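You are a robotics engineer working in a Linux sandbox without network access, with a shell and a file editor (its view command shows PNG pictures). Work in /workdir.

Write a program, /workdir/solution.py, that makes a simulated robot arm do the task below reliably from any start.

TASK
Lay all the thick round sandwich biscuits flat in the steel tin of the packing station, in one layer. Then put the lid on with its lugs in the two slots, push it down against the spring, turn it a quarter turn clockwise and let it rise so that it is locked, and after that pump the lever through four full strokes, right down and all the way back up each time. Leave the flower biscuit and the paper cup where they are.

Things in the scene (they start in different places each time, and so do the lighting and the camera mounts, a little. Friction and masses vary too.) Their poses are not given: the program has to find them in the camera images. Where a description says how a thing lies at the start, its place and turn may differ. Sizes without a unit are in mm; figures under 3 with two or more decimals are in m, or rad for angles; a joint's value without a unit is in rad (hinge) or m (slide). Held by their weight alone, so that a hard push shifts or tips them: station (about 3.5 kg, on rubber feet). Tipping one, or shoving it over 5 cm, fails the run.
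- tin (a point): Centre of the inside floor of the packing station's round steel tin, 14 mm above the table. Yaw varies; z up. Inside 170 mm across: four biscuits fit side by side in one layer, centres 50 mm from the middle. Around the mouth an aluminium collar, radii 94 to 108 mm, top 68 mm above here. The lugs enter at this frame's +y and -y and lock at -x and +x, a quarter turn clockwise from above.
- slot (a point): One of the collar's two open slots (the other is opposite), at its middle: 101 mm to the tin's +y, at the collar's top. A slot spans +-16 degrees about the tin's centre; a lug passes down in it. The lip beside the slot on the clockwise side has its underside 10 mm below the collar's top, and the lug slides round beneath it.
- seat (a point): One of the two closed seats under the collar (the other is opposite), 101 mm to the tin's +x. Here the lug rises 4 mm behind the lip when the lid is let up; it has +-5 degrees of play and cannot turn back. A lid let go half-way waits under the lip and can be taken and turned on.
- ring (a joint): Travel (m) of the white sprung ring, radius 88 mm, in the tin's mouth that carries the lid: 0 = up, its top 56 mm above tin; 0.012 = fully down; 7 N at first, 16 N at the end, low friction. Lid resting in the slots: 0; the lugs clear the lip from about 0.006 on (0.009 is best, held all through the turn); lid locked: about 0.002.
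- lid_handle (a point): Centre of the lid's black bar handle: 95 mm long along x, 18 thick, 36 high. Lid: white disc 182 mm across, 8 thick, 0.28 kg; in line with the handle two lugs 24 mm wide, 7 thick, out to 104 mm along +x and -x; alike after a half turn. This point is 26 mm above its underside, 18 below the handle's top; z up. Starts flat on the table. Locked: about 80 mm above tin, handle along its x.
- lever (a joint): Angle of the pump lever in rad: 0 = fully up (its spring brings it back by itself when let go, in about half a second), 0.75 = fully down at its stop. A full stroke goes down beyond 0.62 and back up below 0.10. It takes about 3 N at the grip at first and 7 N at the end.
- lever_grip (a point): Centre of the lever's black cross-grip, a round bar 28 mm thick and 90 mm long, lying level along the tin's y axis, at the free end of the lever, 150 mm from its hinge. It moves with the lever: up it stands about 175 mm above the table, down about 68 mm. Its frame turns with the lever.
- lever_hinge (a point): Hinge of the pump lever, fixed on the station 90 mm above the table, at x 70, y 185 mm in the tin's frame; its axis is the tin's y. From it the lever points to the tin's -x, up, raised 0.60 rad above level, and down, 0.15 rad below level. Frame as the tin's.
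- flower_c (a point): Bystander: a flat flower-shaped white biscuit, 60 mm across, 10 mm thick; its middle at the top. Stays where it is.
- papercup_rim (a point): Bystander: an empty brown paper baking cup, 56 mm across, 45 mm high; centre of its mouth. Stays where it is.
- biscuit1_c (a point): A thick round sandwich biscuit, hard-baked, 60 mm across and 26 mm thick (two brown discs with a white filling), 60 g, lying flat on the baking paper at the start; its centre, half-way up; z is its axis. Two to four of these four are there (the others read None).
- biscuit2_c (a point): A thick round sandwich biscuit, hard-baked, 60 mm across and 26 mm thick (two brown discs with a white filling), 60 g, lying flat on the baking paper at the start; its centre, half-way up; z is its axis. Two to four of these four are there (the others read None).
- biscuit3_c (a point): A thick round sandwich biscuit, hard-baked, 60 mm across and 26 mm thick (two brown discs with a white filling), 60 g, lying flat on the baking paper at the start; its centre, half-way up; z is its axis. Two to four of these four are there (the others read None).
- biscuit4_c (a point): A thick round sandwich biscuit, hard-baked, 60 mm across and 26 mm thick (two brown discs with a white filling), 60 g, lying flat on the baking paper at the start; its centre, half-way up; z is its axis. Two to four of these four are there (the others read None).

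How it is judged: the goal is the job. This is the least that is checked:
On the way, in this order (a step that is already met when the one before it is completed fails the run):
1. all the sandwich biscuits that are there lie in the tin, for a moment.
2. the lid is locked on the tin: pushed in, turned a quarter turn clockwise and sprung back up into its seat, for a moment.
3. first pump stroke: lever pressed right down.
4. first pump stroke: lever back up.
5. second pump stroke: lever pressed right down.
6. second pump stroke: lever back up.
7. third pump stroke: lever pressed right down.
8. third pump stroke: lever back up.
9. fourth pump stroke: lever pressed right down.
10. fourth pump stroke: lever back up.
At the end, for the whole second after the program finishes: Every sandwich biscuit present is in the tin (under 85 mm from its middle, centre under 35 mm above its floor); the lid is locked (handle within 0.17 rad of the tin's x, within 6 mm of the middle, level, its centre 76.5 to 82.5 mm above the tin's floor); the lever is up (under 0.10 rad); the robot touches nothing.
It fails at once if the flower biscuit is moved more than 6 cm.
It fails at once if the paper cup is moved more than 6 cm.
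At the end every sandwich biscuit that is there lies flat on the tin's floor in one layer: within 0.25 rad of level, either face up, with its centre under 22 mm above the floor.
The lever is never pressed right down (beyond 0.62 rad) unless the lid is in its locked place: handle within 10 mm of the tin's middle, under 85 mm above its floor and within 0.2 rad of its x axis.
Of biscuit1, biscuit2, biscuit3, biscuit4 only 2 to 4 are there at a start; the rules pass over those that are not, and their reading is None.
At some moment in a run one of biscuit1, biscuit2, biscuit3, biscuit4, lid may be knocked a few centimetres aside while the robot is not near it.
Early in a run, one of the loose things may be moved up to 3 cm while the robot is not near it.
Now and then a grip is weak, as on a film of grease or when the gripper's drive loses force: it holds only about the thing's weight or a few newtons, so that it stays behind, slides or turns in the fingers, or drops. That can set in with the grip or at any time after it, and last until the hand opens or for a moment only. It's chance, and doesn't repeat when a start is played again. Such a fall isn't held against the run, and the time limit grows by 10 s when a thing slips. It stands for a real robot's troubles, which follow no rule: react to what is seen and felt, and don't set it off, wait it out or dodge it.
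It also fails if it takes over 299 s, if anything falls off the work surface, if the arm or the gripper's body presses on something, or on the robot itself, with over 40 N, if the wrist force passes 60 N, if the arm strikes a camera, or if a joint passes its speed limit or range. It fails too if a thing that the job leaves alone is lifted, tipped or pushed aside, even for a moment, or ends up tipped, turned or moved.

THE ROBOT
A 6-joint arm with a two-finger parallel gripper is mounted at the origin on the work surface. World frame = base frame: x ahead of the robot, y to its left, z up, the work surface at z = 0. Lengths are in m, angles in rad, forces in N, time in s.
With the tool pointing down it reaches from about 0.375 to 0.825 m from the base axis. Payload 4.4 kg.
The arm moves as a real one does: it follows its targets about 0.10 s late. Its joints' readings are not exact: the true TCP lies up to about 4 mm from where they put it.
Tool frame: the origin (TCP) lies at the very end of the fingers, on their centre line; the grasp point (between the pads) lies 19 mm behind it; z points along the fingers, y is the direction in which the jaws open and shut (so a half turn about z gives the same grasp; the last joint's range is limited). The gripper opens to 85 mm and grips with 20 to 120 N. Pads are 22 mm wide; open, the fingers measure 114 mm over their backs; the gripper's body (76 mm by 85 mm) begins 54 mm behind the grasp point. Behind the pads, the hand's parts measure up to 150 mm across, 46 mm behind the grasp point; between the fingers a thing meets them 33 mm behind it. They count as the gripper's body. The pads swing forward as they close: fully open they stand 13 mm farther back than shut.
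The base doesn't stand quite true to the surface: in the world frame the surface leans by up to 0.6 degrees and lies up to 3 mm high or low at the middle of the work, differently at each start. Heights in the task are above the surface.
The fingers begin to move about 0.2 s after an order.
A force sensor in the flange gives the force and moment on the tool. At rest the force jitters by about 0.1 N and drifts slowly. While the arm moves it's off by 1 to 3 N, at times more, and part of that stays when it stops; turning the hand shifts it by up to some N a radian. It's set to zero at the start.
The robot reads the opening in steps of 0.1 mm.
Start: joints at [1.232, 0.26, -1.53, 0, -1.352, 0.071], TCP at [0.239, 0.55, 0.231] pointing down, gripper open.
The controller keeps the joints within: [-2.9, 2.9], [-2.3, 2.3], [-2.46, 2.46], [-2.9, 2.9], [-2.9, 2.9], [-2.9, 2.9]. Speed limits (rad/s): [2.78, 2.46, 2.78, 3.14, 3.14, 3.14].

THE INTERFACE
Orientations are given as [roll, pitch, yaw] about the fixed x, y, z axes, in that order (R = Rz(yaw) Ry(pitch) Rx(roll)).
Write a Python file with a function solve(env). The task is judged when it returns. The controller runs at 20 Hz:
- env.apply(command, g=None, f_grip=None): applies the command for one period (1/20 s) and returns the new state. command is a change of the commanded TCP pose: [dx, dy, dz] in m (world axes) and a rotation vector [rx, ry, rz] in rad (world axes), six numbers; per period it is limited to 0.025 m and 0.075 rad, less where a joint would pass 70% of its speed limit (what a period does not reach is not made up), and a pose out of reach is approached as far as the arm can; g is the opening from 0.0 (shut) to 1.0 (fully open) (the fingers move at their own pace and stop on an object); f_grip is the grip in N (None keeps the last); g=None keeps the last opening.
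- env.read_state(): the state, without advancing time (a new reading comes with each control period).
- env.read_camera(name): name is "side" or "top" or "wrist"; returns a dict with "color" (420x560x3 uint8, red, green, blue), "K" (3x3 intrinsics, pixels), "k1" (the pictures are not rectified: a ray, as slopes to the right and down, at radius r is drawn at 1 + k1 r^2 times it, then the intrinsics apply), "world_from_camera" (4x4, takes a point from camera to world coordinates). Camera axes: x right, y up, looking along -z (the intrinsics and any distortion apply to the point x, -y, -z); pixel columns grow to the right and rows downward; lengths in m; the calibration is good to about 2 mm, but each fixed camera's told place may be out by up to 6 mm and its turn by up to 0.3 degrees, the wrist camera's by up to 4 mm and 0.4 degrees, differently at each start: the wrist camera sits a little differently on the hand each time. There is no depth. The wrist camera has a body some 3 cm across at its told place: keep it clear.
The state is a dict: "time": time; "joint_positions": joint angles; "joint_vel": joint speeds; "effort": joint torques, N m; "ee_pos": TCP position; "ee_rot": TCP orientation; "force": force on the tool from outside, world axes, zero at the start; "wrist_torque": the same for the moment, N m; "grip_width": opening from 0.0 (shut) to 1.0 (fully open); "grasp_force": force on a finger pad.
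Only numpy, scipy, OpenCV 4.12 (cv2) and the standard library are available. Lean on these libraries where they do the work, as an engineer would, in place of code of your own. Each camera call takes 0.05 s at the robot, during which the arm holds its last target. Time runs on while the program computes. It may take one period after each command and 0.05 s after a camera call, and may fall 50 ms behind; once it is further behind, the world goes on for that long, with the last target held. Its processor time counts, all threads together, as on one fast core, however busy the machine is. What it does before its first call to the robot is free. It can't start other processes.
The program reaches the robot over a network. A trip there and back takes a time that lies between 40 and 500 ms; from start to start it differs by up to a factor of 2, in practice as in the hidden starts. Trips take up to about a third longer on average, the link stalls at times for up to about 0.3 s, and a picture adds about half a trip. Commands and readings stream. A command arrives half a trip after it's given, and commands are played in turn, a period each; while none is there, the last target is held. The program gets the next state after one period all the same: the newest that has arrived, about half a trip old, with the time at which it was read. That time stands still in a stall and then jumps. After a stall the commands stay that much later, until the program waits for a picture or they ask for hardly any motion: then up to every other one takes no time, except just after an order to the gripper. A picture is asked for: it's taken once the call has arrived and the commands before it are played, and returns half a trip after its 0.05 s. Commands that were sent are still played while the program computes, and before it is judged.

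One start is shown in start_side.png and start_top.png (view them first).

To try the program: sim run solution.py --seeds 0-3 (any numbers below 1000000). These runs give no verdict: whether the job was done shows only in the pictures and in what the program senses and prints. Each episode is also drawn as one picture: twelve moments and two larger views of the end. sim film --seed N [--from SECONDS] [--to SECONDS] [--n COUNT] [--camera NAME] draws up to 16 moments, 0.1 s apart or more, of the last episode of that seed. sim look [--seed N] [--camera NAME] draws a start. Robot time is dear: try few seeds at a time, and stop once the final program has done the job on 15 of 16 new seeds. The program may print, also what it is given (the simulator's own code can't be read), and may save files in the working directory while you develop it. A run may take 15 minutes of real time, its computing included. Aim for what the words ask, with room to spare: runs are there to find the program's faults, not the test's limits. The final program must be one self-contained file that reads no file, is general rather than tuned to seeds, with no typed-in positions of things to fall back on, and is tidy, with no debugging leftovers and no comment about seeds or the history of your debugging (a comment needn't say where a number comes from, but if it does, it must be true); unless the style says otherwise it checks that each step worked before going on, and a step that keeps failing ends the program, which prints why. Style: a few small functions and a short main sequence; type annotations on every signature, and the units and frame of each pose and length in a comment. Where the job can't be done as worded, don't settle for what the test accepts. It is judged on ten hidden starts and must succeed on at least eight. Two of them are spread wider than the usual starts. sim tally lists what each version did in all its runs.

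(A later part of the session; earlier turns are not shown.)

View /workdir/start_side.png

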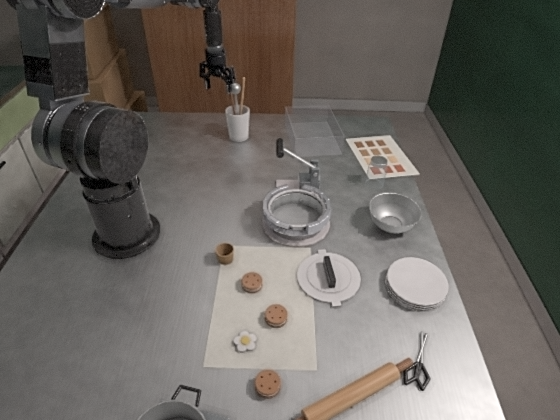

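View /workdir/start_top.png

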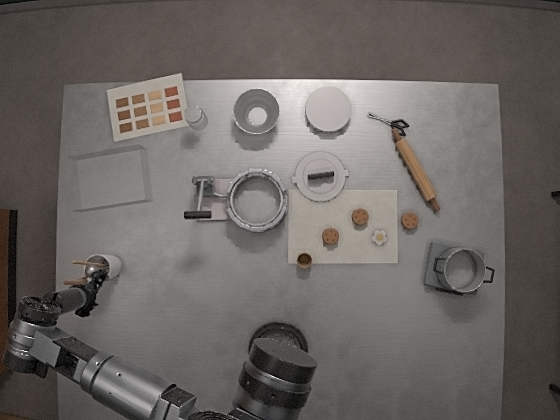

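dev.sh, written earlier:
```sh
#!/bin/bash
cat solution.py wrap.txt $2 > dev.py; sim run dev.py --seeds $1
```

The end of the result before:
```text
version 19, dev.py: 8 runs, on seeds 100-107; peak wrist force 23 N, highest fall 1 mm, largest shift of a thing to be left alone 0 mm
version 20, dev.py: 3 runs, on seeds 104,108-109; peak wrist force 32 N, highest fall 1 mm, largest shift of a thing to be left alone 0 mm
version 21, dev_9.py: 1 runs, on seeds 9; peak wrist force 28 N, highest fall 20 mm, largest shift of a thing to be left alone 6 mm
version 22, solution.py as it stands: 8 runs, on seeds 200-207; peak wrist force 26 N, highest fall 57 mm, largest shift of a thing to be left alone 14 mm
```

```bash
cd /workdir && sim film --seed 207 --from 76 --to 180 --n 16 --camera wrist; for s in 200 201 202 203 204 205 206 207; do sim film --seed $s --n 4 --camera top; done; cat show.py lg.py pk.py
```

```text
picture: /workdir/pics/part_3_207.png
picture: /workdir/pics/part_4_200.png
picture: /workdir/pics/part_5_201.png
picture: /workdir/pics/part_6_202.png
picture: /workdir/pics/part_7_203.png
picture: /workdir/pics/part_8_204.png
picture: /workdir/pics/part_9_205.png
picture: /workdir/pics/part_10_206.png
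picture: /workdir/pics/part_11_207.png
import pickle,sys,cv2,numpy as np
o=pickle.load(open(f'data/r_{sys.argv[1]}.pkl','rb')); P=o['pics']
idx=[int(a) for a in sys.argv[2:]] or range(len(P)); k=.55 if len(idx)>9 else 1; n=6 if len(idx)>9 else 3
I=[]
for i in idx:
    im=cv2.resize(P[i]['color'][...,::-1],None,fx=k,fy=k,interpolation=cv2.INTER_AREA); cv2.putText(im,f"{i} {P[i]['state']['time']:.0f}s",(3,14),0,.5,(0,255,255),1); I.append(im)
while len(I)%n: I.append(I[0]*0)
cv2.imwrite('m.png',np.vstack([np.hstack(I[i:i+n]) for i in range(0,len(I),n)]))
import pickle,sys,numpy as np
np.set_printoptions(suppress=True,linewidth=200,precision=1)
o=pickle.load(open(f'data/r_{sys.argv[1]}.pkl','rb')); L=o['log']; p0=np.array(o['pics'][0]['state']['ee_pos'])
st=int(sys.argv[2])
for a in sys.argv[3:]:
    t0,t1=map(float,a.split(':'))
    for r in L[(L[:,0]>=t0)&(L[:,0]<=t1)][::st]: print(f'{r[0]:.2f}',(r[1:4]+p0)*1e3,r[5:8]*1e3,f'yaw {np.degrees(r[10]):.1f}',r[11:14],np.round(r[14:17]*100),f'w {r[17]*85:.1f} gf {r[18]:.1f} g {r[19]*85:.0f}')
    print()
import pickle,sys,numpy as np
from scipy import ndimage
np.set_printoptions(suppress=True,linewidth=200,precision=1)
for k in sys.argv[1:]:
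    L=pickle.load(open(f'data/r_{k}.pkl','rb'))['log']; F=L[:,11:14].copy(); F[:,:2]-=ndimage.median_filter(F[:,:2],(61,1)); n=np.linalg.norm(F,axis=1)
    print(k,L[-1,0])
    for i in np.flatnonzero((n==ndimage.maximum_filter1d(n,60))&(n>16)): print('  ',round(L[i,0],1),F[i],L[i,5:8]*1e3,'w',round(L[i,17]*85,1))
    w=(L[:,19]==0)&(L[:,17]*85>10)&(L[:,18]<8)&(np.abs(np.r_[0,np.diff(L[:,17])])*85<.15)&(ndimage.maximum_filter1d(L[:,18],21,origin=10)>15)
    print('   weak at',np.unique(np.round(L[w,0])))
```

View /workdir/pics/part_3_207.png

View /workdir/pics/part_11_207.png

```bash
cd /workdir && ./dev.sh 207
```

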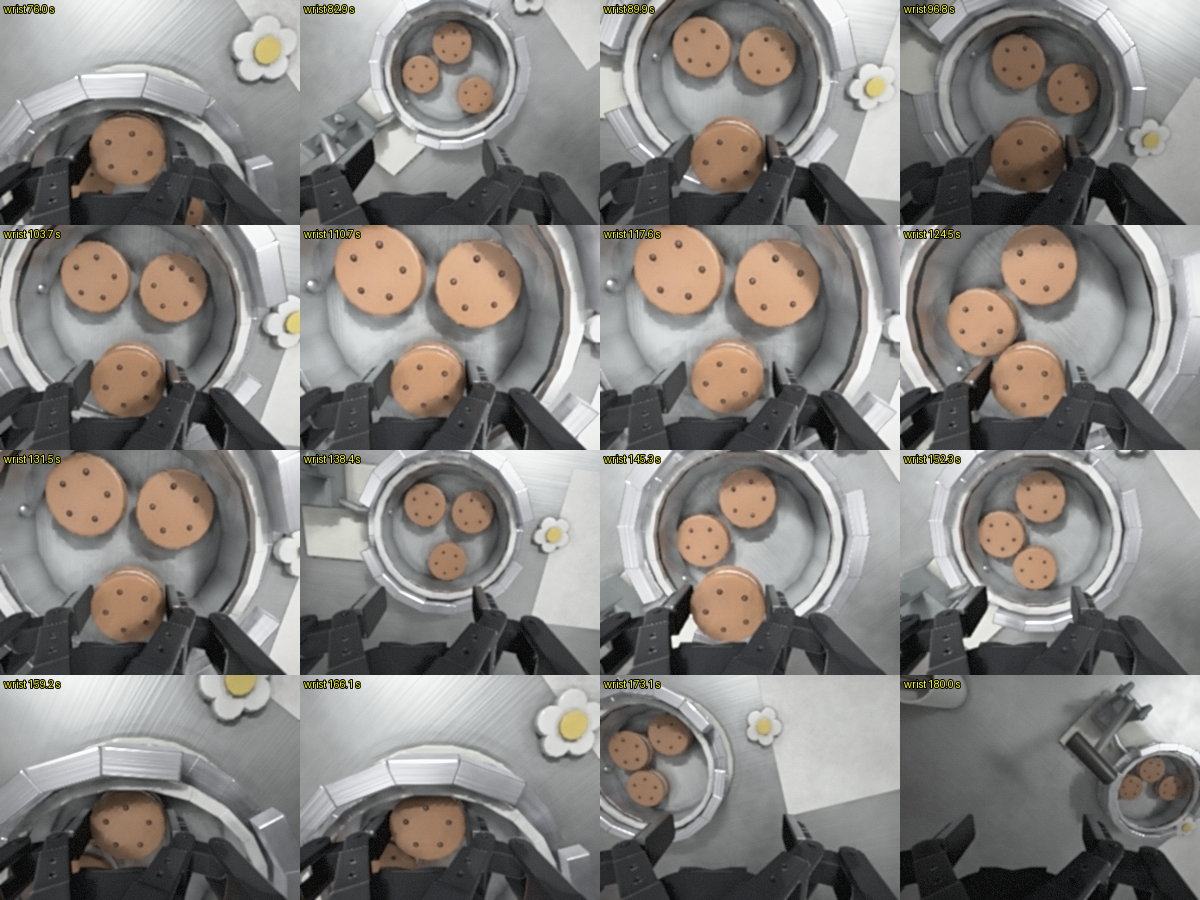

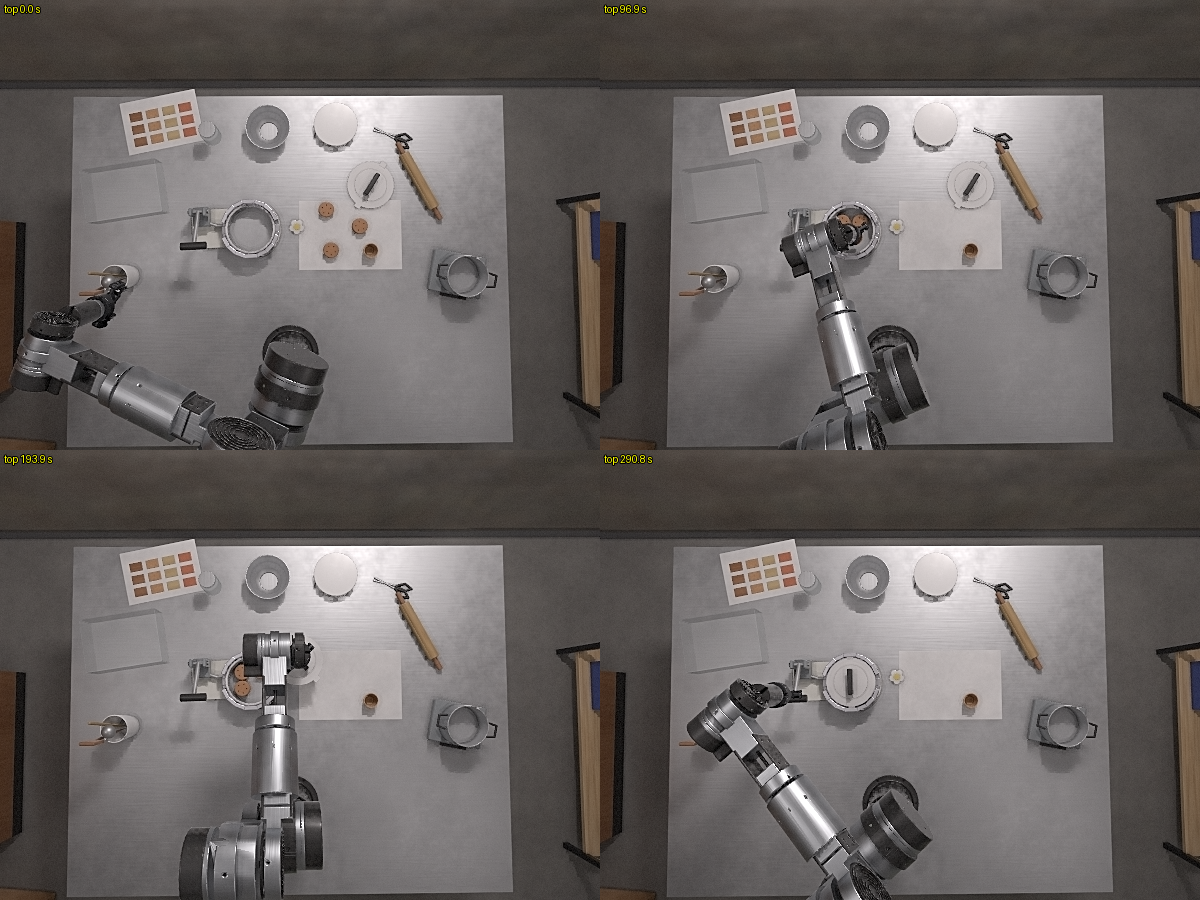

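```text
seed 207: ran (188.73 s, 2.08 s of it while the program computed)
  peaks (forces smoothed over 0.04 s; joint_speed as a share of its limit): {'wrist_N': 21.93, 'joint_speed': 0.58}
  printed:
    biscuit: the grip is lost
    biscuit: the grip is lost
    3 biscuits lie flat in the tin
    lid locked, 0.6 mm and 0.007 rad from its place
    four strokes pumped, the lever is up
    rec 8767
seed 207 drawn, picture: /workdir/pics/film_44_207.png
1 run
```

```bash
cd /workdir && cat plot.py; python3 - <<'E'
import cv2,numpy as np
T=[]
for n,s in zip(range(4,11),range(200,207)):
    im=cv2.imread(f'pics/part_{n}_{s}.png'); a=im[:450,:600]; b=im[450:,600:]
    c=np.hstack([a[140:330,230:470],b[140:330,230:470]]); cv2.putText(c,str(s),(3,14),0,.5,(0,255,255),1); T.append(c)
T.append(T[0]*0)
cv2.imwrite('m2.png',cv2.resize(np.vstack([np.hstack(T[i:i+2]) for i in range(0,8,2)]),None,fx=1.5,fy=1.5))
E
python3 show.py 8767; python3 pk.py 8767
```

View /workdir/m2.png

View /workdir/m.png

```text
import pickle,sys,numpy as np,cv2
o=pickle.load(open(f'data/r_{sys.argv[1]}.pkl','rb')); L=o['log']; p0=np.array(o['pics'][0]['state']['ee_pos']); out=[]
for a in sys.argv[2:]:
    t0,t1=map(float,a.split(':')); M=L[(L[:,0]>=t0)&(L[:,0]<=t1)]; im=np.full((420,600,3),255,'u1')
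    for y in range(10,420,20): cv2.line(im,(0,y),(600,y),(225,)*3)
    X=(M[:,0]-t0)/(t1-t0)*600
    def pl(v,c,w): cv2.polylines(im,[np.c_[X,np.clip(v,-999,999)].astype('i4')],False,c,w,cv2.LINE_AA)
    for k,c,y0 in((0,(0,0,255),110),(1,(0,160,0),270)):
        ref=np.median(M[:,5+k]); pl(y0-(M[:,5+k]-ref)*2e4,c,2); pl(y0-(M[:,1+k]+p0[k]-ref)*2e4,c,1)
    z=M[:,7].min(); pl(410-(M[:,7]-z)*1e4,(255,0,0),2); pl(410-(M[:,3]+p0[2]-z)*1e4,(255,0,0),1); pl(390-M[:,13]*5,(0,0,0),1)
    cv2.putText(im,a,(5,20),0,.6,(0,0,0)); out.append(im)
while len(out)%3: out.append(im*0)
cv2.imwrite('m.png',np.vstack([np.hstack(out[i:i+3]) for i in range(0,len(out),3)]))
8767 187.275
   19.9 [-0.2 -0.1 16.7] [ 549.5 -140.3    4.5] w 59.1
   37.9 [-0.1  0.3 17.8] [ 535.5 -136.1    5.1] w 59.1
   62.9 [-0.2  0.5 22.5] [ 363.3 -201.6    7. ] w 59.1
   87.8 [-1.2 -2.3 20.4] [ 485.2 -268.9    6.8] w 59.1
   122.2 [-0.1  1.5 17.8] [ 643.5 -313.2   18.3] w 17.1
   weak at [20. 21. 29. 30.]
```

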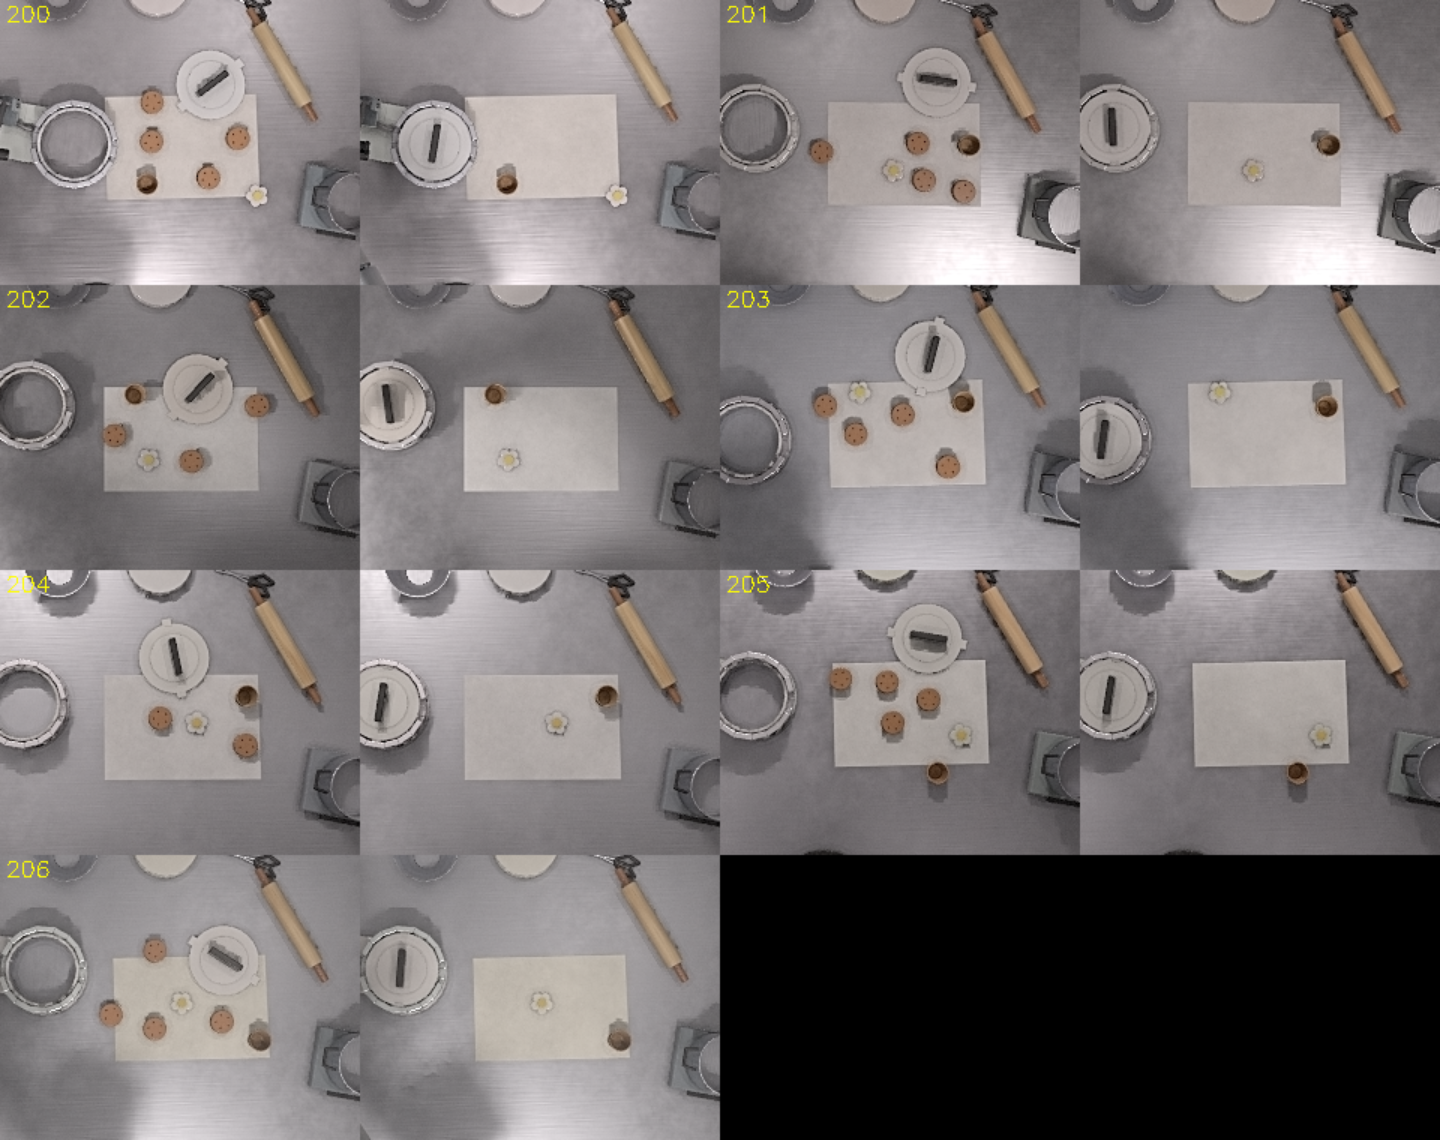

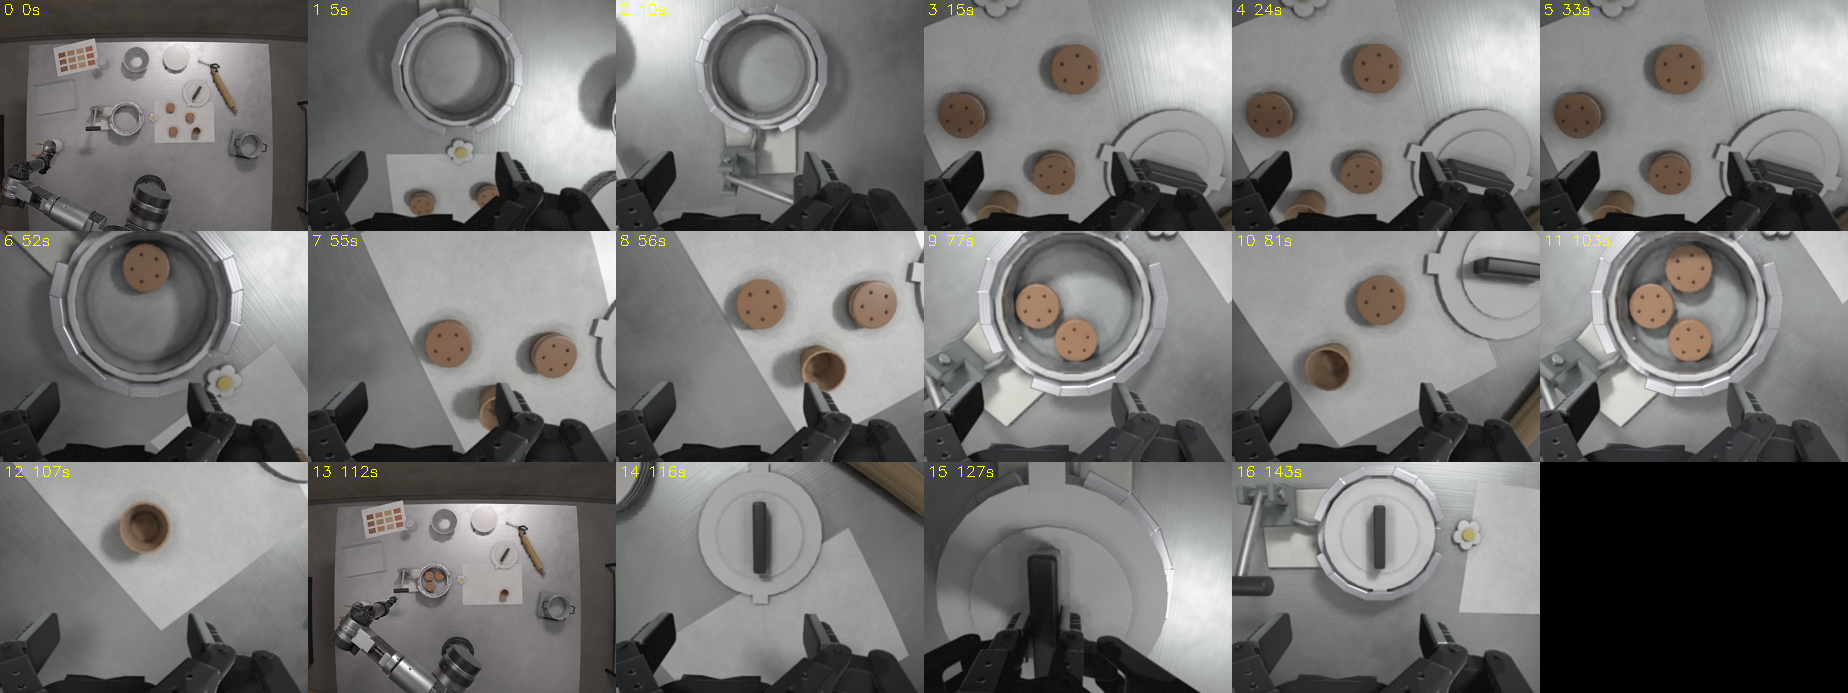

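```bash
cd /workdir && sim film --seed 203 --from 0 --to 150 --n 16 --camera top; sim film --seed 203 --from 124 --to 139 --n 16 --camera side
```

```text
picture: /workdir/pics/part_12_203.png
picture: /workdir/pics/part_13_203.png
```

View /workdir/pics/part_12_203.png

View /workdir/pics/part_13_203.png

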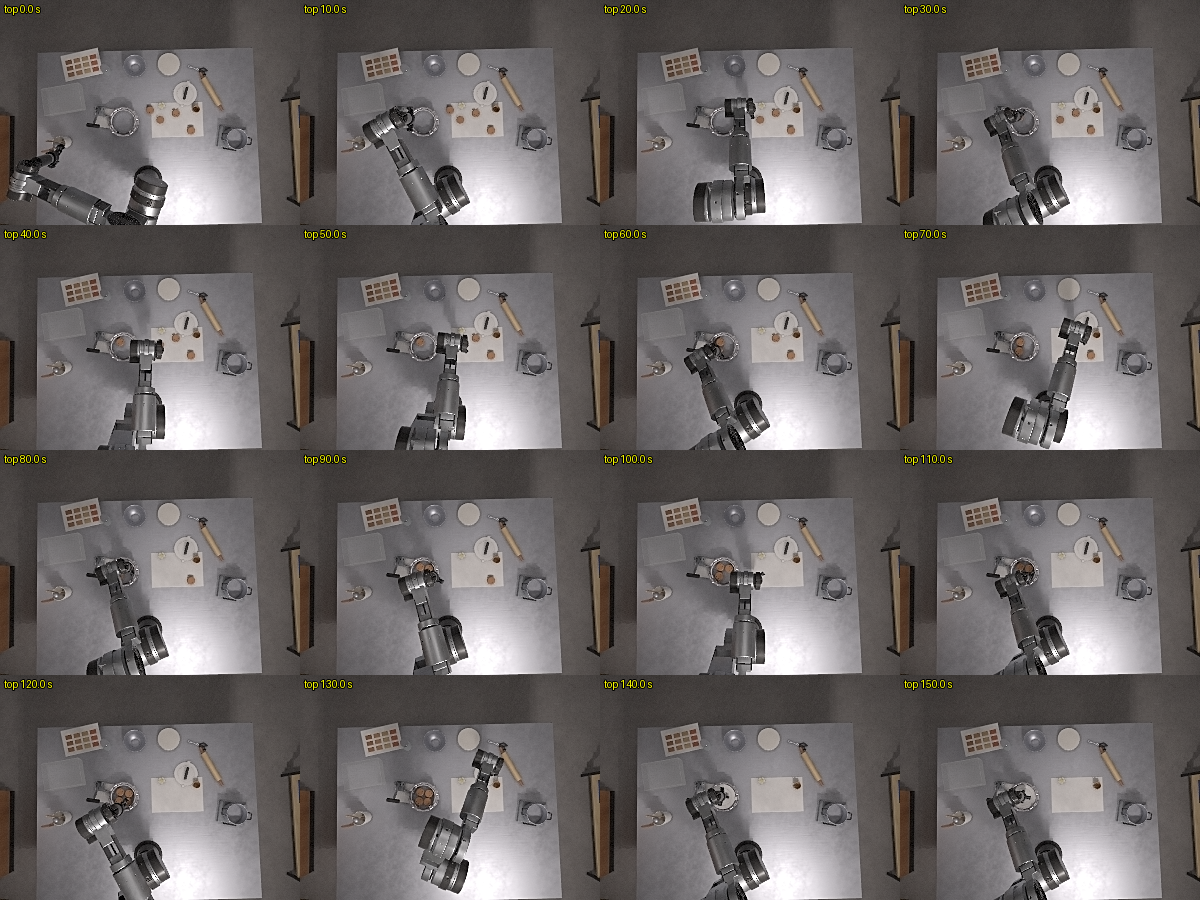

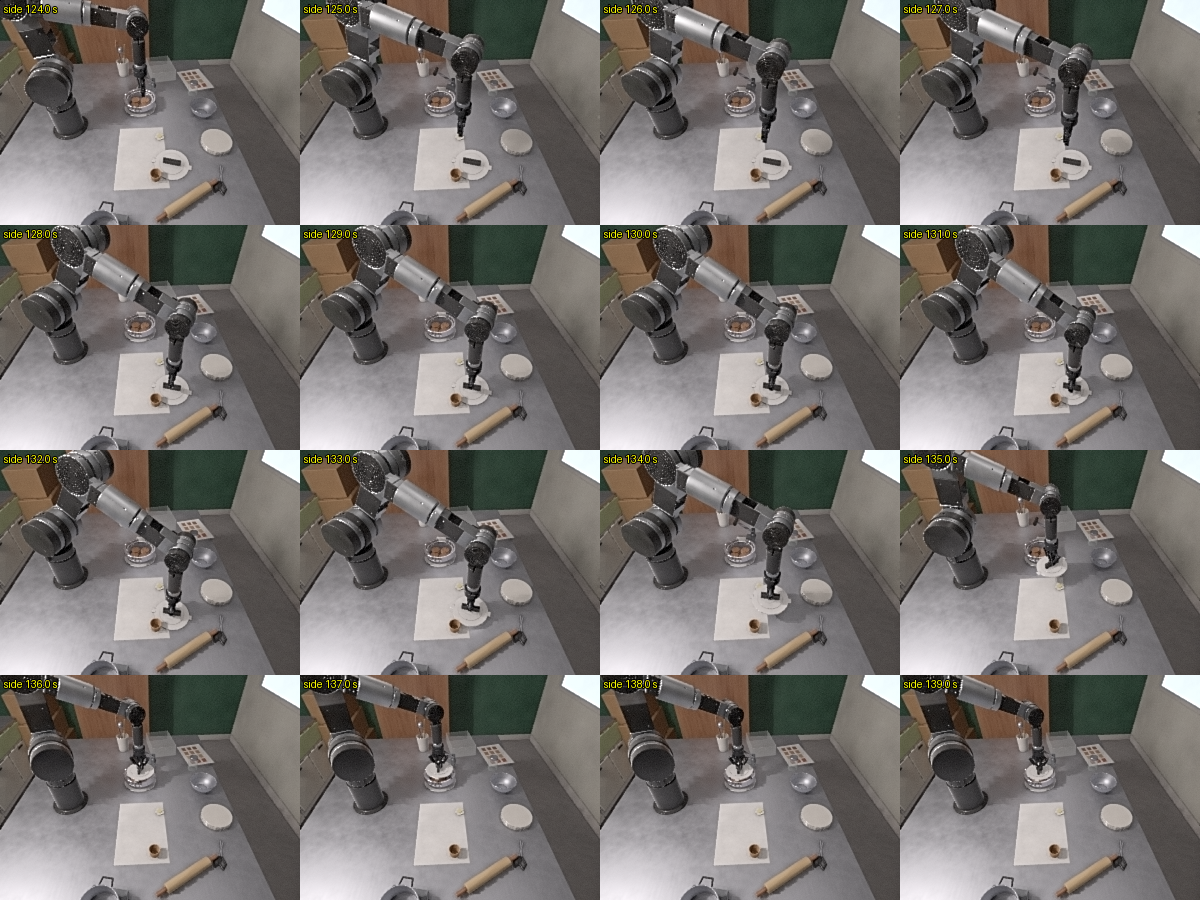

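```bash
cd /workdir && a=$(sim film --seed 203 --from 131.5 --to 134.2 --n 4 --camera side | cut -d' ' -f2); b=$(sim film --seed 203 --from 0 --to 123 --n 4 --camera top| cut -d' ' -f2); c=$(sim film --seed 203 --from 126 --to 134 --n 9 --camera wrist| cut -d' ' -f2); echo $c; python3 - $a $b <<'E'
import cv2,sys,numpy as np
R=[]
for f,(y,x) in zip(sys.argv[1:],((290,285),(150,330))):
    im=cv2.imread(f); R.append(np.hstack([cv2.resize(im[i*450+y:i*450+y+100,j*600+x:j*600+x+100],None,fx=4,fy=4,interpolation=cv2.INTER_CUBIC) for i in (0,1) for j in (0,1)]))
cv2.imwrite('m2.png',np.vstack(R))
E
cp $c m.png
```

View /workdir/m2.png

View /workdir/m.png

```text
/workdir/pics/part_16_203.png
```

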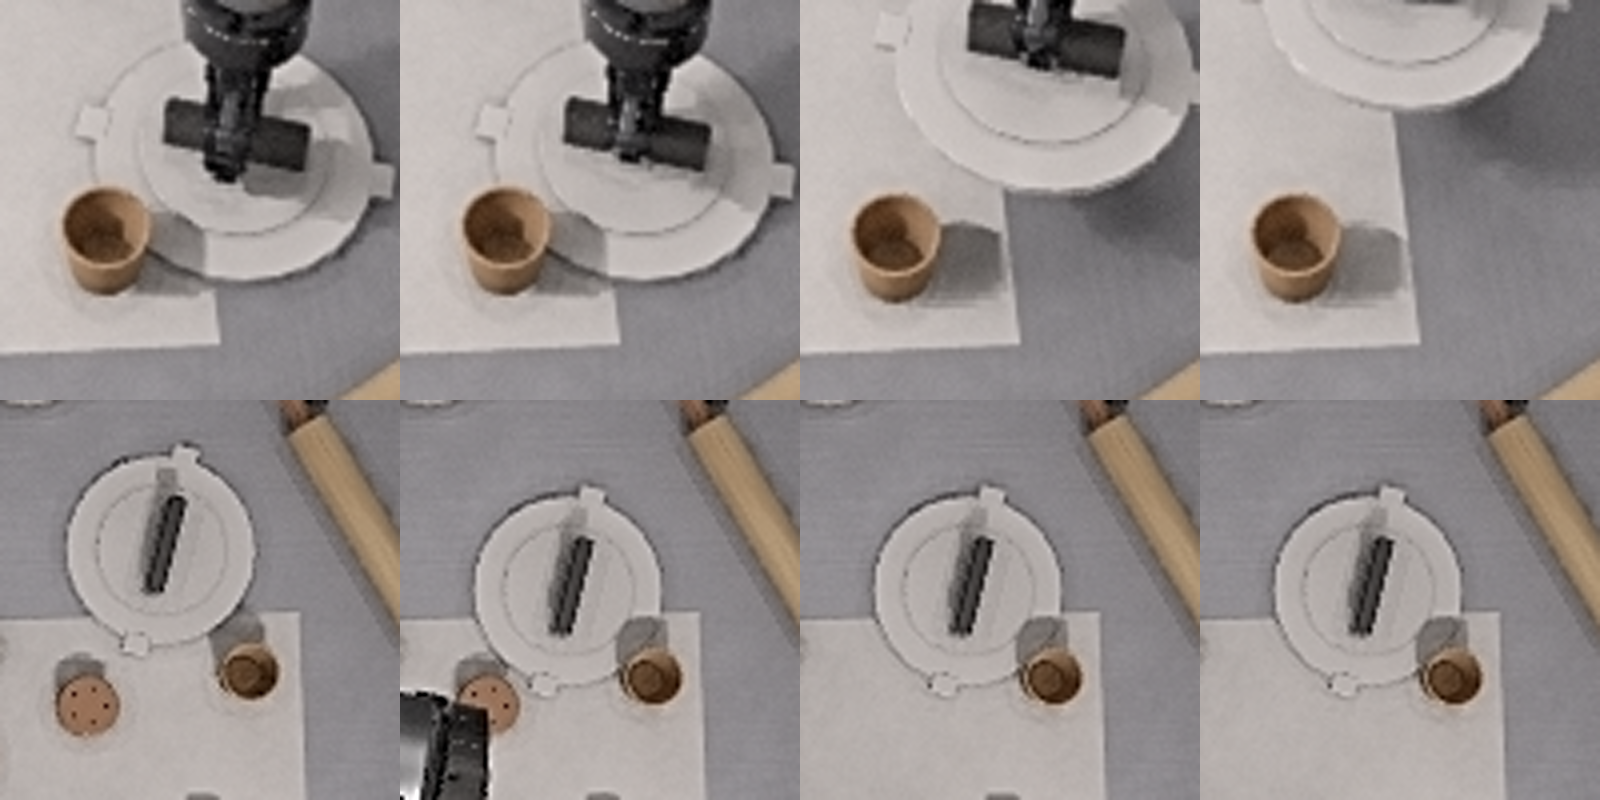

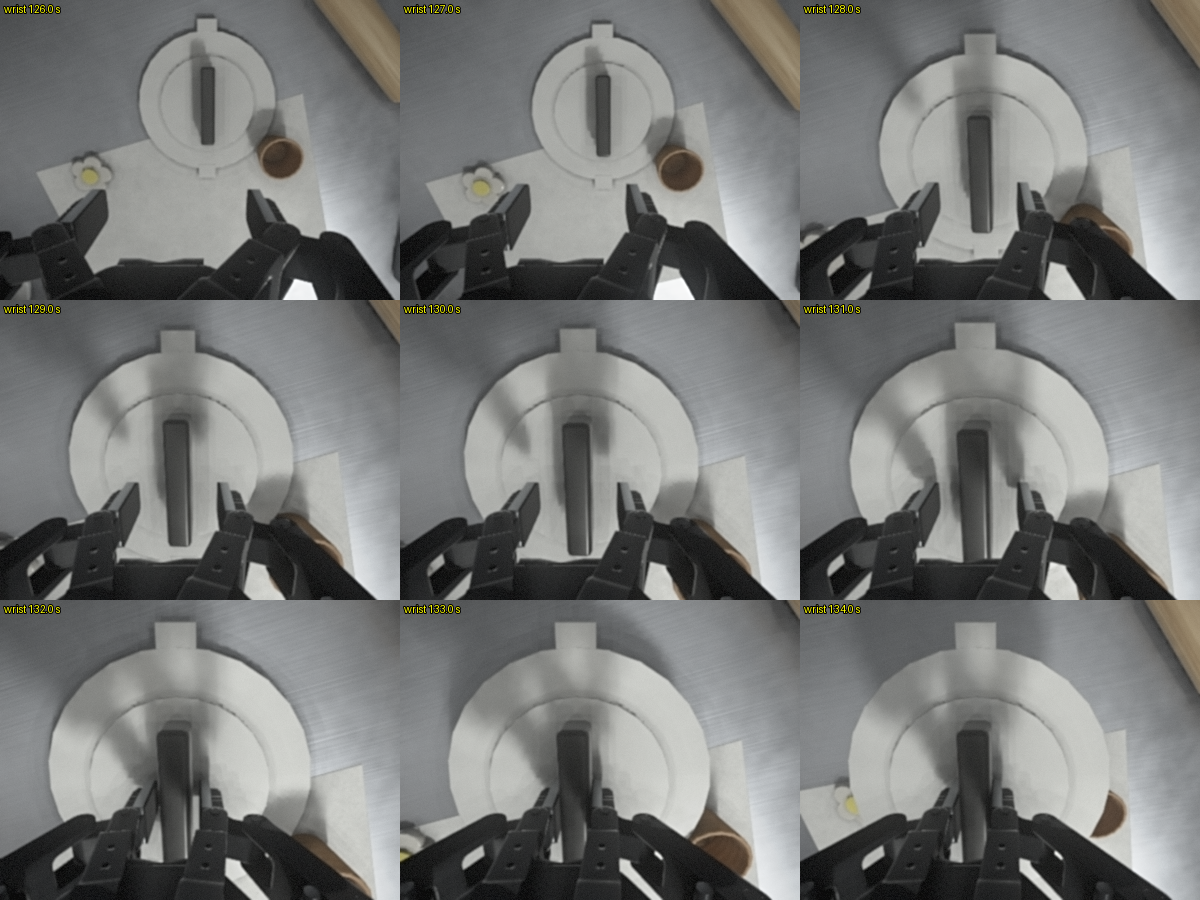

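```bash
cd /workdir && python3 lg.py 8767 5 43:50 69:75 94:101 128:134; cp pics/part_3_207.png m.png
```

```text
43.00 [506.8 180.6  49.3] [507.6 180.8  51.4] yaw 47.7 [-1.  -1.1 -0.4] [-2.  2.  2.] w 58.9 gf 21.8 g 0
43.25 [506.8 180.6  48.2] [507.4 180.8  50.8] yaw 47.7 [-1.2 -1.  -0.5] [-2.  3.  2.] w 58.9 gf 21.8 g 0
43.51 [506.8 180.6  47.1] [507.3 180.7  49.5] yaw 47.7 [-0.9 -0.8 -0.6] [-3.  2.  2.] w 58.9 gf 21.8 g 0
43.76 [506.8 180.6  45.9] [506.9 180.5  47.3] yaw 47.7 [-0.6 -0.3 -0.5] [-1.  2.  1.] w 58.9 gf 21.8 g 0
44.00 [506.8 180.6  44.8] [507.3 180.7  46.7] yaw 47.7 [-0.7 -1.2 -0.2] [-2.  3.  2.] w 58.9 gf 21.8 g 0
44.26 [506.8 180.6  43.7] [507.5 180.8  45.7] yaw 47.7 [-0.9 -1.1 -0.2] [-2.  2.  2.] w 58.9 gf 21.8 g 0
44.50 [506.8 180.6  42.6] [506.9 180.6  44.1] yaw 47.7 [-1.1 -1.1 -0.4] [-2.  2.  2.] w 58.9 gf 21.8 g 0
44.76 [506.8 180.6  41.4] [506.8 180.5  42.9] yaw 47.7 [-0.4 -0.8  0.1] [-2.  2.  2.] w 58.9 gf 21.8 g 0
45.01 [506.8 180.6  40.3] [506.8 180.9  41.8] yaw 47.6 [-0.8 -1.1 -0.2] [-1.  2.  2.] w 58.9 gf 21.8 g 0
45.25 [506.8 180.6  39.2] [507.  181.   40.9] yaw 47.6 [-0.6 -1.2 -0.2] [-2.  3.  2.] w 58.9 gf 21.8 g 0
45.51 [506.8 180.6  38.1] [507.2 181.1  39.9] yaw 47.6 [-0.6 -0.9 -0.2] [-3.  2.  2.] w 58.9 gf 21.8 g 0
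45.76 [506.8 180.6  36.9] [507.  181.   38.6] yaw 47.6 [-0.8 -1.2 -0.7] [-2.  3.  2.] w 58.9 gf 21.8 g 0
46.01 [506.8 180.6  35.8] [506.5 180.8  37.1] yaw 47.6 [-0.7 -1.1 -0.3] [-2.  3.  2.] w 58.9 gf 21.8 g 0
46.25 [506.8 180.6  34.7] [506.7 180.9  36.2] yaw 47.6 [-0.4 -1.  -0.2] [-1.  2.  2.] w 58.9 gf 21.8 g 0
46.49 [506.8 180.6  33.6] [506.9 181.   35.2] yaw 47.6 [-0.8 -0.8 -0.6] [-2.  2.  2.] w 58.9 gf 21.8 g 0
46.76 [506.8 180.6  32.4] [507.1 181.1  34.2] yaw 47.6 [-0.6 -1.1  0.1] [-2.  2.  2.] w 58.9 gf 21.8 g 0
46.99 [506.8 180.6  31.3] [507.3 181.2  33.3] yaw 47.6 [-0.5 -1.2  0. ] [-3.  3.  1.] w 58.9 gf 21.8 g 0
47.25 [506.8 180.6  30.2] [506.5 180.8  31.6] yaw 47.6 [-0.3 -1.  -0.7] [-2.  3.  1.] w 58.9 gf 21.8 g 0
47.50 [506.8 180.6  29.1] [506.5 180.8  30.4] yaw 47.6 [-0.8 -0.9 -0. ] [-2.  2.  1.] w 58.9 gf 21.8 g 0
47.75 [506.8 180.6  27.9] [506.7 180.9  29.5] yaw 47.6 [-1.  -0.9  0.2] [-2.  3.  2.] w 58.9 gf 21.8 g 0
48.01 [506.8 180.6  26.8] [506.9 181.   28.4] yaw 47.6 [-0.9 -1.  -0.6] [-2.  3.  1.] w 58.9 gf 21.8 g 0
48.25 [506.8 180.6  25.7] [507.1 181.1  27.5] yaw 47.6 [-0.8 -1.1 -0.6] [-3.  2.  2.] w 58.9 gf 21.8 g 0
48.50 [506.8 180.6  24.6] [507.3 181.1  26.4] yaw 47.6 [-0.7 -0.9  0.1] [-2.  3.  2.] w 58.9 gf 21.8 g 0
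48.74 [506.8 180.6  23.6] [507.2 181.1  25.3] yaw 47.6 [-0.4 -0.8 -0.3] [-1.  2.  1.] w 58.9 gf 21.8 g 0
48.99 [506.8 180.6  23.6] [506.4 180.7  23.7] yaw 47.6 [-0.5 -0.7 -0.2] [-1.  2.  1.] w 58.9 gf 21.8 g 0
49.26 [506.8 180.6  23.6] [506.3 180.7  23.7] yaw 47.6 [-0.6 -0.7 -0.5] [-1.  1.  2.] w 58.9 gf 21.8 g 68
49.50 [506.8 180.6  23.6] [506.3 180.7  23.7] yaw 47.6 [-0.5 -0.8 -0.5] [-2.  2.  2.] w 58.9 gf 21.8 g 68
49.75 [506.8 180.6  23.6] [506.3 180.7  23.7] yaw 47.6 [-0.5 -0.7 -0.1] [-1.  2.  1.] w 68.0 gf 0.0 g 68
50.00 [506.8 180.6  28.1] [506.3 180.7  23.7] yaw 47.6 [-0.4 -0.5  0.3] [-1.  2.  2.] w 68.0 gf 0.0 g 68

69.01 [440.1 177.1  45.9] [439.9 177.6  47.4] yaw -42.3 [-3.4 -0.9 -0.4] [-2.  8.  7.] w 58.9 gf 21.9 g 0
69.26 [440.1 177.1  44.8] [440.3 177.9  46.8] yaw -42.3 [-3.5 -1.  -0.4] [-2.  8.  6.] w 58.9 gf 21.9 g 0
69.51 [440.1 177.1  43.7] [440.5 178.   45.8] yaw -42.3 [-3.5 -1.2 -0.1] [-2.  9.  6.] w 58.9 gf 21.9 g 0
69.76 [440.1 177.1  42.6] [439.6 177.5  43.9] yaw -42.3 [-3.5 -0.9 -0.4] [-2.  9.  6.] w 58.9 gf 21.9 g 0
70.00 [440.1 177.1  41.4] [439.8 177.6  43. ] yaw -42.3 [-3.6 -1.4 -0. ] [-2.  8.  6.] w 58.9 gf 21.9 g 0
70.26 [440.1 177.1  40.3] [440.1 177.7  42. ] yaw -42.3 [-3.7 -0.9  0. ] [-2.  8.  6.] w 58.9 gf 21.9 g 0
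70.51 [440.1 177.1  39.2] [440.3 177.9  41.1] yaw -42.3 [-3.6 -1.2 -0.2] [-1.  8.  6.] w 58.9 gf 21.9 g 0
70.75 [440.1 177.1  38.1] [440.6 178.   40.2] yaw -42.3 [-3.3 -0.9 -0.1] [-1.  8.  6.] w 58.9 gf 21.9 g 0
71.00 [440.1 177.1  36.9] [439.6 177.5  38.4] yaw -42.3 [-3.5 -0.9 -0.4] [-1.  8.  6.] w 58.9 gf 21.9 g 0
71.26 [440.1 177.1  35.8] [439.8 177.6  37.4] yaw -42.3 [-3.7 -1.3 -0.3] [-3.  9.  6.] w 58.9 gf 21.9 g 0
71.50 [440.1 177.1  34.7] [440.1 177.7  36.4] yaw -42.3 [-4.  -1.  -0.4] [-2. 10.  7.] w 58.9 gf 21.9 g 0
71.72 [440.1 177.1  33.6] [440.3 177.8  35.6] yaw -42.3 [-3.7 -0.9 -0.4] [-1.  9.  7.] w 58.9 gf 21.9 g 0
72.00 [440.1 177.1  32.4] [440.5 177.9  34.5] yaw -42.3 [-3.8 -1.4 -0.1] [-2.  9.  7.] w 58.9 gf 21.9 g 0
72.26 [440.1 177.1  31.3] [439.7 177.2  32.7] yaw -42.4 [-3.1 -1.9 -0.5] [-3.  8.  6.] w 58.9 gf 21.9 g 0
72.51 [440.1 177.1  30.2] [439.9 177.1  31.7] yaw -42.4 [-3.6 -1.2 -0.1] [-3.  8.  6.] w 58.9 gf 21.9 g 0
72.75 [440.1 177.1  29.1] [440.3 177.   30.8] yaw -42.3 [-3.5 -1.1 -0.5] [-2.  8.  6.] w 58.9 gf 21.9 g 0
73.00 [440.1 177.1  27.9] [440.5 177.1  29.8] yaw -42.3 [-3.4 -1.  -0.2] [-1.  9.  6.] w 58.9 gf 21.9 g 0
73.26 [440.1 177.1  26.8] [440.8 177.2  28.8] yaw -42.3 [-3.9 -0.9 -0.3] [-1.  9.  6.] w 58.9 gf 21.9 g 0
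73.50 [440.1 177.1  25.7] [440.9 177.3  27.8] yaw -42.3 [-3.7 -1.2  0.1] [-1.  7.  6.] w 58.9 gf 21.9 g 0
73.75 [440.1 177.1  24.6] [440.  176.8  26.1] yaw -42.3 [-3.8 -0.9 -0.5] [-2.  8.  5.] w 58.9 gf 21.9 g 0
74.00 [440.1 177.1  23.6] [440.2 176.9  25.1] yaw -42.3 [-4.1 -1.  -0.3] [-1.  8.  7.] w 58.9 gf 21.9 g 0
74.26 [440.1 177.1  23.6] [440.3 176.9  24.1] yaw -42.3 [-4.1 -0.9 -0.1] [-2.  9.  6.] w 58.9 gf 21.9 g 0
74.51 [440.1 177.1  23.6] [440.2 176.9  24. ] yaw -42.3 [-3.6 -1.3 -0. ] [-2.  8.  7.] w 58.9 gf 21.9 g 68
74.75 [440.1 177.1  23.6] [440.2 176.9  24. ] yaw -42.3 [-3.8 -1.  -0.1] [-1.  8.  6.] w 58.9 gf 21.9 g 68
75.00 [440.1 177.1  23.6] [440.2 176.9  24. ] yaw -42.3 [-3.8 -1.1  0.6] [-2.  8.  6.] w 68.0 gf 0.0 g 68

94.03 [509.7 113.7  46.3] [509.6 114.   47.7] yaw -42.3 [-3.2 -0.5 -0.2] [-1.  8.  5.] w 58.8 gf 21.8 g 0
94.28 [509.7 113.7  45.4] [510.  114.1  47. ] yaw -42.3 [-3.6 -1.3  0.4] [-1.  8.  6.] w 58.8 gf 21.8 g 0
94.53 [509.7 113.7  44.3] [510.2 114.2  46.2] yaw -42.3 [-3.3 -0.9 -0.1] [-1.  8.  5.] w 58.8 gf 21.8 g 0
94.77 [509.7 113.7  43.2] [510.1 114.1  45.1] yaw -42.3 [-3.4 -0.9 -0.3] [-0.  8.  6.] w 58.8 gf 21.8 g 0
95.02 [509.7 113.7  42. ] [509.4 113.9  43.5] yaw -42.3 [-3.1 -1.  -0.3] [-1.  8.  5.] w 58.8 gf 21.8 g 0
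95.28 [509.7 113.7  40.9] [509.7 114.   42.6] yaw -42.3 [-3.3 -1.5  0.1] [-1.  8.  6.] w 58.8 gf 21.8 g 0
95.53 [509.7 113.7  39.8] [509.9 114.1  41.6] yaw -42.3 [-3.9 -0.9 -0.6] [-1.  9.  6.] w 58.8 gf 21.8 g 0
95.77 [509.7 113.7  38.7] [510.2 114.2  40.7] yaw -42.3 [-3.4 -1.2  0.1] [-1.  9.  6.] w 58.8 gf 21.8 g 0
96.02 [509.7 113.7  37.5] [510.3 114.2  39.6] yaw -42.3 [-3.6 -1.3 -0.3] [-1.  8.  6.] w 58.8 gf 21.8 g 0
96.27 [509.7 113.7  36.4] [509.4 113.9  37.9] yaw -42.3 [-3.  -1.  -0.2] [-1.  8.  5.] w 58.8 gf 21.8 g 0
96.52 [509.7 113.7  35.3] [509.6 114.   36.9] yaw -42.3 [-3.4 -1.1 -0.1] [-1.  8.  6.] w 58.8 gf 21.8 g 0
96.78 [509.7 113.7  34.2] [509.9 114.1  35.9] yaw -42.3 [-3.6 -1.2  0.3] [-1.  8.  6.] w 58.8 gf 21.8 g 0
97.03 [509.7 113.7  33. ] [510.2 113.6  34.9] yaw -42.4 [-3.5 -1.3  0.1] [-1.  8.  6.] w 58.8 gf 21.8 g 0
97.27 [509.7 113.7  31.9] [510.4 113.7  34. ] yaw -42.4 [-3.6 -1.1 -0.1] [-1.  9.  7.] w 58.8 gf 21.8 g 0
97.49 [509.7 113.7  30.8] [509.7 113.5  32.5] yaw -42.4 [-3.6 -1.7 -0.4] [-1.  9.  6.] w 58.8 gf 21.8 g 0
97.78 [509.7 113.7  30.3] [509.3 113.8  31.2] yaw -42.4 [-3.6 -1.3 -0.2] [-2.  9.  6.] w 58.8 gf 21.8 g 0
98.02 [509.7 113.7  29.2] [509.6 113.8  30.9] yaw -42.4 [-3.6 -0.9 -0. ] [-0.  9.  7.] w 58.8 gf 21.8 g 0
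98.26 [509.7 113.7  28.1] [509.7 113.9  29.8] yaw -42.4 [-3.7 -0.8  0.2] [-1.  8.  6.] w 58.8 gf 21.8 g 0
98.53 [509.7 113.7  27. ] [509.9 113.9  28.7] yaw -42.4 [-3.5 -1.5  0.1] [-1.  8.  7.] w 58.8 gf 21.8 g 0
98.77 [509.7 113.7  25.8] [510.1 114.   27.8] yaw -42.4 [-3.7 -1.5  0.3] [-2.  9.  7.] w 58.8 gf 21.8 g 0
99.03 [509.7 113.7  24.7] [510.3 114.1  26.7] yaw -42.4 [-3.5 -0.7  0.1] [ 0. 10.  7.] w 58.8 gf 21.8 g 0
99.27 [509.7 113.7  23.7] [509.7 113.9  25.3] yaw -42.4 [-3.6 -0.8  0.1] [-1.  9.  7.] w 58.8 gf 21.8 g 0
99.53 [509.7 113.7  23.7] [509.3 113.8  24. ] yaw -42.4 [-3.9 -1.3 -0.2] [-2.  9.  7.] w 58.8 gf 21.8 g 0
99.78 [509.7 113.7  23.7] [509.3 113.7  23.8] yaw -42.4 [-3.9 -1.2 -0.1] [-1.  9.  6.] w 58.8 gf 21.8 g 68
100.03 [509.7 113.7  23.7] [509.3 113.7  23.8] yaw -42.4 [-4.  -1.3  0.6] [-2. 10.  7.] w 60.2 gf 0.0 g 68
100.28 [509.7 113.7  23.7] [509.3 113.7  23.8] yaw -42.4 [-4.  -1.3  0.8] [-2.  9.  6.] w 68.0 gf 0.0 g 68
100.52 [509.7 113.7  28.2] [509.3 113.7  23.8] yaw -42.4 [-3.7 -1.2  0.7] [-1.  9.  7.] w 68.0 gf 0.0 g 68
100.78 [509.7 113.7  73.8] [507.8 113.8  25.2] yaw -42.3 [-3.3 -0.9 -0.3] [-1.  5.  6.] w 68.0 gf 0.0 g 68

128.00 [474.4 145.1 119.3] [474.9 145.7 125.4] yaw 92.7 [ 0.2 -0.  -2.7] [-1.  1.  1.] w 17.1 gf 48.8 g 0
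128.26 [474.4 145.1 112.9] [475.7 146.1 125.2] yaw 92.7 [ 0.1  0.5 -2.4] [-1.  2.  0.] w 17.1 gf 48.8 g 0
128.50 [474.4 145.1 108.7] [474.7 145.7 118.2] yaw 92.7 [-0.2 -0.2 -2.4] [-1.  3. -0.] w 17.1 gf 48.8 g 0
128.76 [474.4 145.1 108.1] [474.2 145.4 111. ] yaw 92.7 [ 0.2  0.1 -2.7] [ 0.  2. -1.] w 17.1 gf 48.8 g 0
129.01 [474.4 145.1 108.1] [474.5 145.6 108.8] yaw 92.7 [ 0.1  0.8 -2.2] [ 0.  2. -1.] w 17.1 gf 48.8 g 0
129.25 [474.4 145.1 107.4] [474.6 145.6 108.8] yaw 92.7 [-0.   0.7 -2.2] [ 0.  2. -1.] w 17.1 gf 48.8 g 0
129.50 [474.4 145.1 106.3] [475.  145.8 108.8] yaw 92.7 [-0.2  0.2 -2.5] [ 1. -0. -1.] w 17.1 gf 48.8 g 0
129.75 [474.4 145.1 105.2] [474.5 145.6 106.9] yaw 92.7 [ 0.3  0.2 -2.5] [-0.  1. -1.] w 17.1 gf 48.8 g 0
130.01 [474.4 145.1 104.1] [474.3 145.5 105.6] yaw 92.7 [-0.1  0.6 -2.1] [ 1.  2. -1.] w 17.1 gf 48.8 g 0
130.26 [474.4 145.1 102.9] [474.8 145.7 105. ] yaw 92.7 [-0.3  0.6 -2.2] [-0.  2. -1.] w 17.1 gf 48.8 g 0
130.49 [474.4 145.1 101.8] [474.5 145.4 103.5] yaw 92.7 [ 0.3  0.5 -2.3] [ 1.  2. -1.] w 17.1 gf 48.8 g 0
130.76 [474.4 145.1 100.7] [474.5 145.  102.3] yaw 92.6 [-0.   0.6 -2.2] [ 0.  2. -1.] w 17.1 gf 48.8 g 0
131.00 [474.4 145.1  99.6] [475.  145.2 101.6] yaw 92.6 [ 0.1  0.6 -2.2] [-1.  2.  0.] w 17.1 gf 48.8 g 0
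131.26 [474.4 145.1  98.4] [474.5 145.  100. ] yaw 92.6 [-0.1  0.6 -2.6] [-0.  3. -1.] w 17.1 gf 48.8 g 0
131.51 [474.4 145.1  97.3] [474.5 145.   98.9] yaw 92.6 [ 0.  -0.1 -2.4] [-4. -0. -0.] w 17.1 gf 48.8 g 0
131.76 [474.4 145.1  96.2] [474.8 145.5  98.1] yaw 92.6 [ 0.1  0.6 -2.4] [ 0.  1. -1.] w 17.1 gf 48.8 g 0
132.00 [474.4 145.1  95.1] [474.3 145.4  96.7] yaw 92.6 [ 0.1  0.2 -2.1] [-1.  2.  0.] w 17.1 gf 48.8 g 0
132.26 [474.4 145.1  95.1] [474.3 145.3  95.5] yaw 92.6 [ 0.2  0.3 -2. ] [-1.  2.  0.] w 17.1 gf 48.8 g 0
132.51 [474.4 145.1  94.8] [474.3 145.3  95.4] yaw 92.6 [-0.1  0.3 -2.1] [-1.  2. -1.] w 17.1 gf 48.8 g 0
132.74 [474.4 145.1  93.3] [474.3 145.3  95.4] yaw 92.6 [ 0.1  0.1 -2.5] [-0.  1. -0.] w 17.1 gf 48.8 g 0
133.01 [474.4 145.1  91.8] [475.1 145.7  94.4] yaw 92.6 [ 0.2  0.3 -2.4] [-1.  2. -0.] w 17.1 gf 48.8 g 0
133.24 [474.4 145.1  90.3] [474.3 145.3  92.2] yaw 92.6 [ 0.2  0.7 -2.8] [-0.  2. -0.] w 17.1 gf 48.8 g 0
133.51 [474.4 145.1  88.8] [474.6 145.4  91.2] yaw 92.6 [-1.5  0.1  4.6] [27. 81. 10.] w 17.1 gf 49.8 g 0
133.75 [474.4 145.1  87.3] [475.  145.6  89.9] yaw 92.6 [-0.4 -0.2  5.4] [31. 66.  6.] w 17.1 gf 49.9 g 0
```

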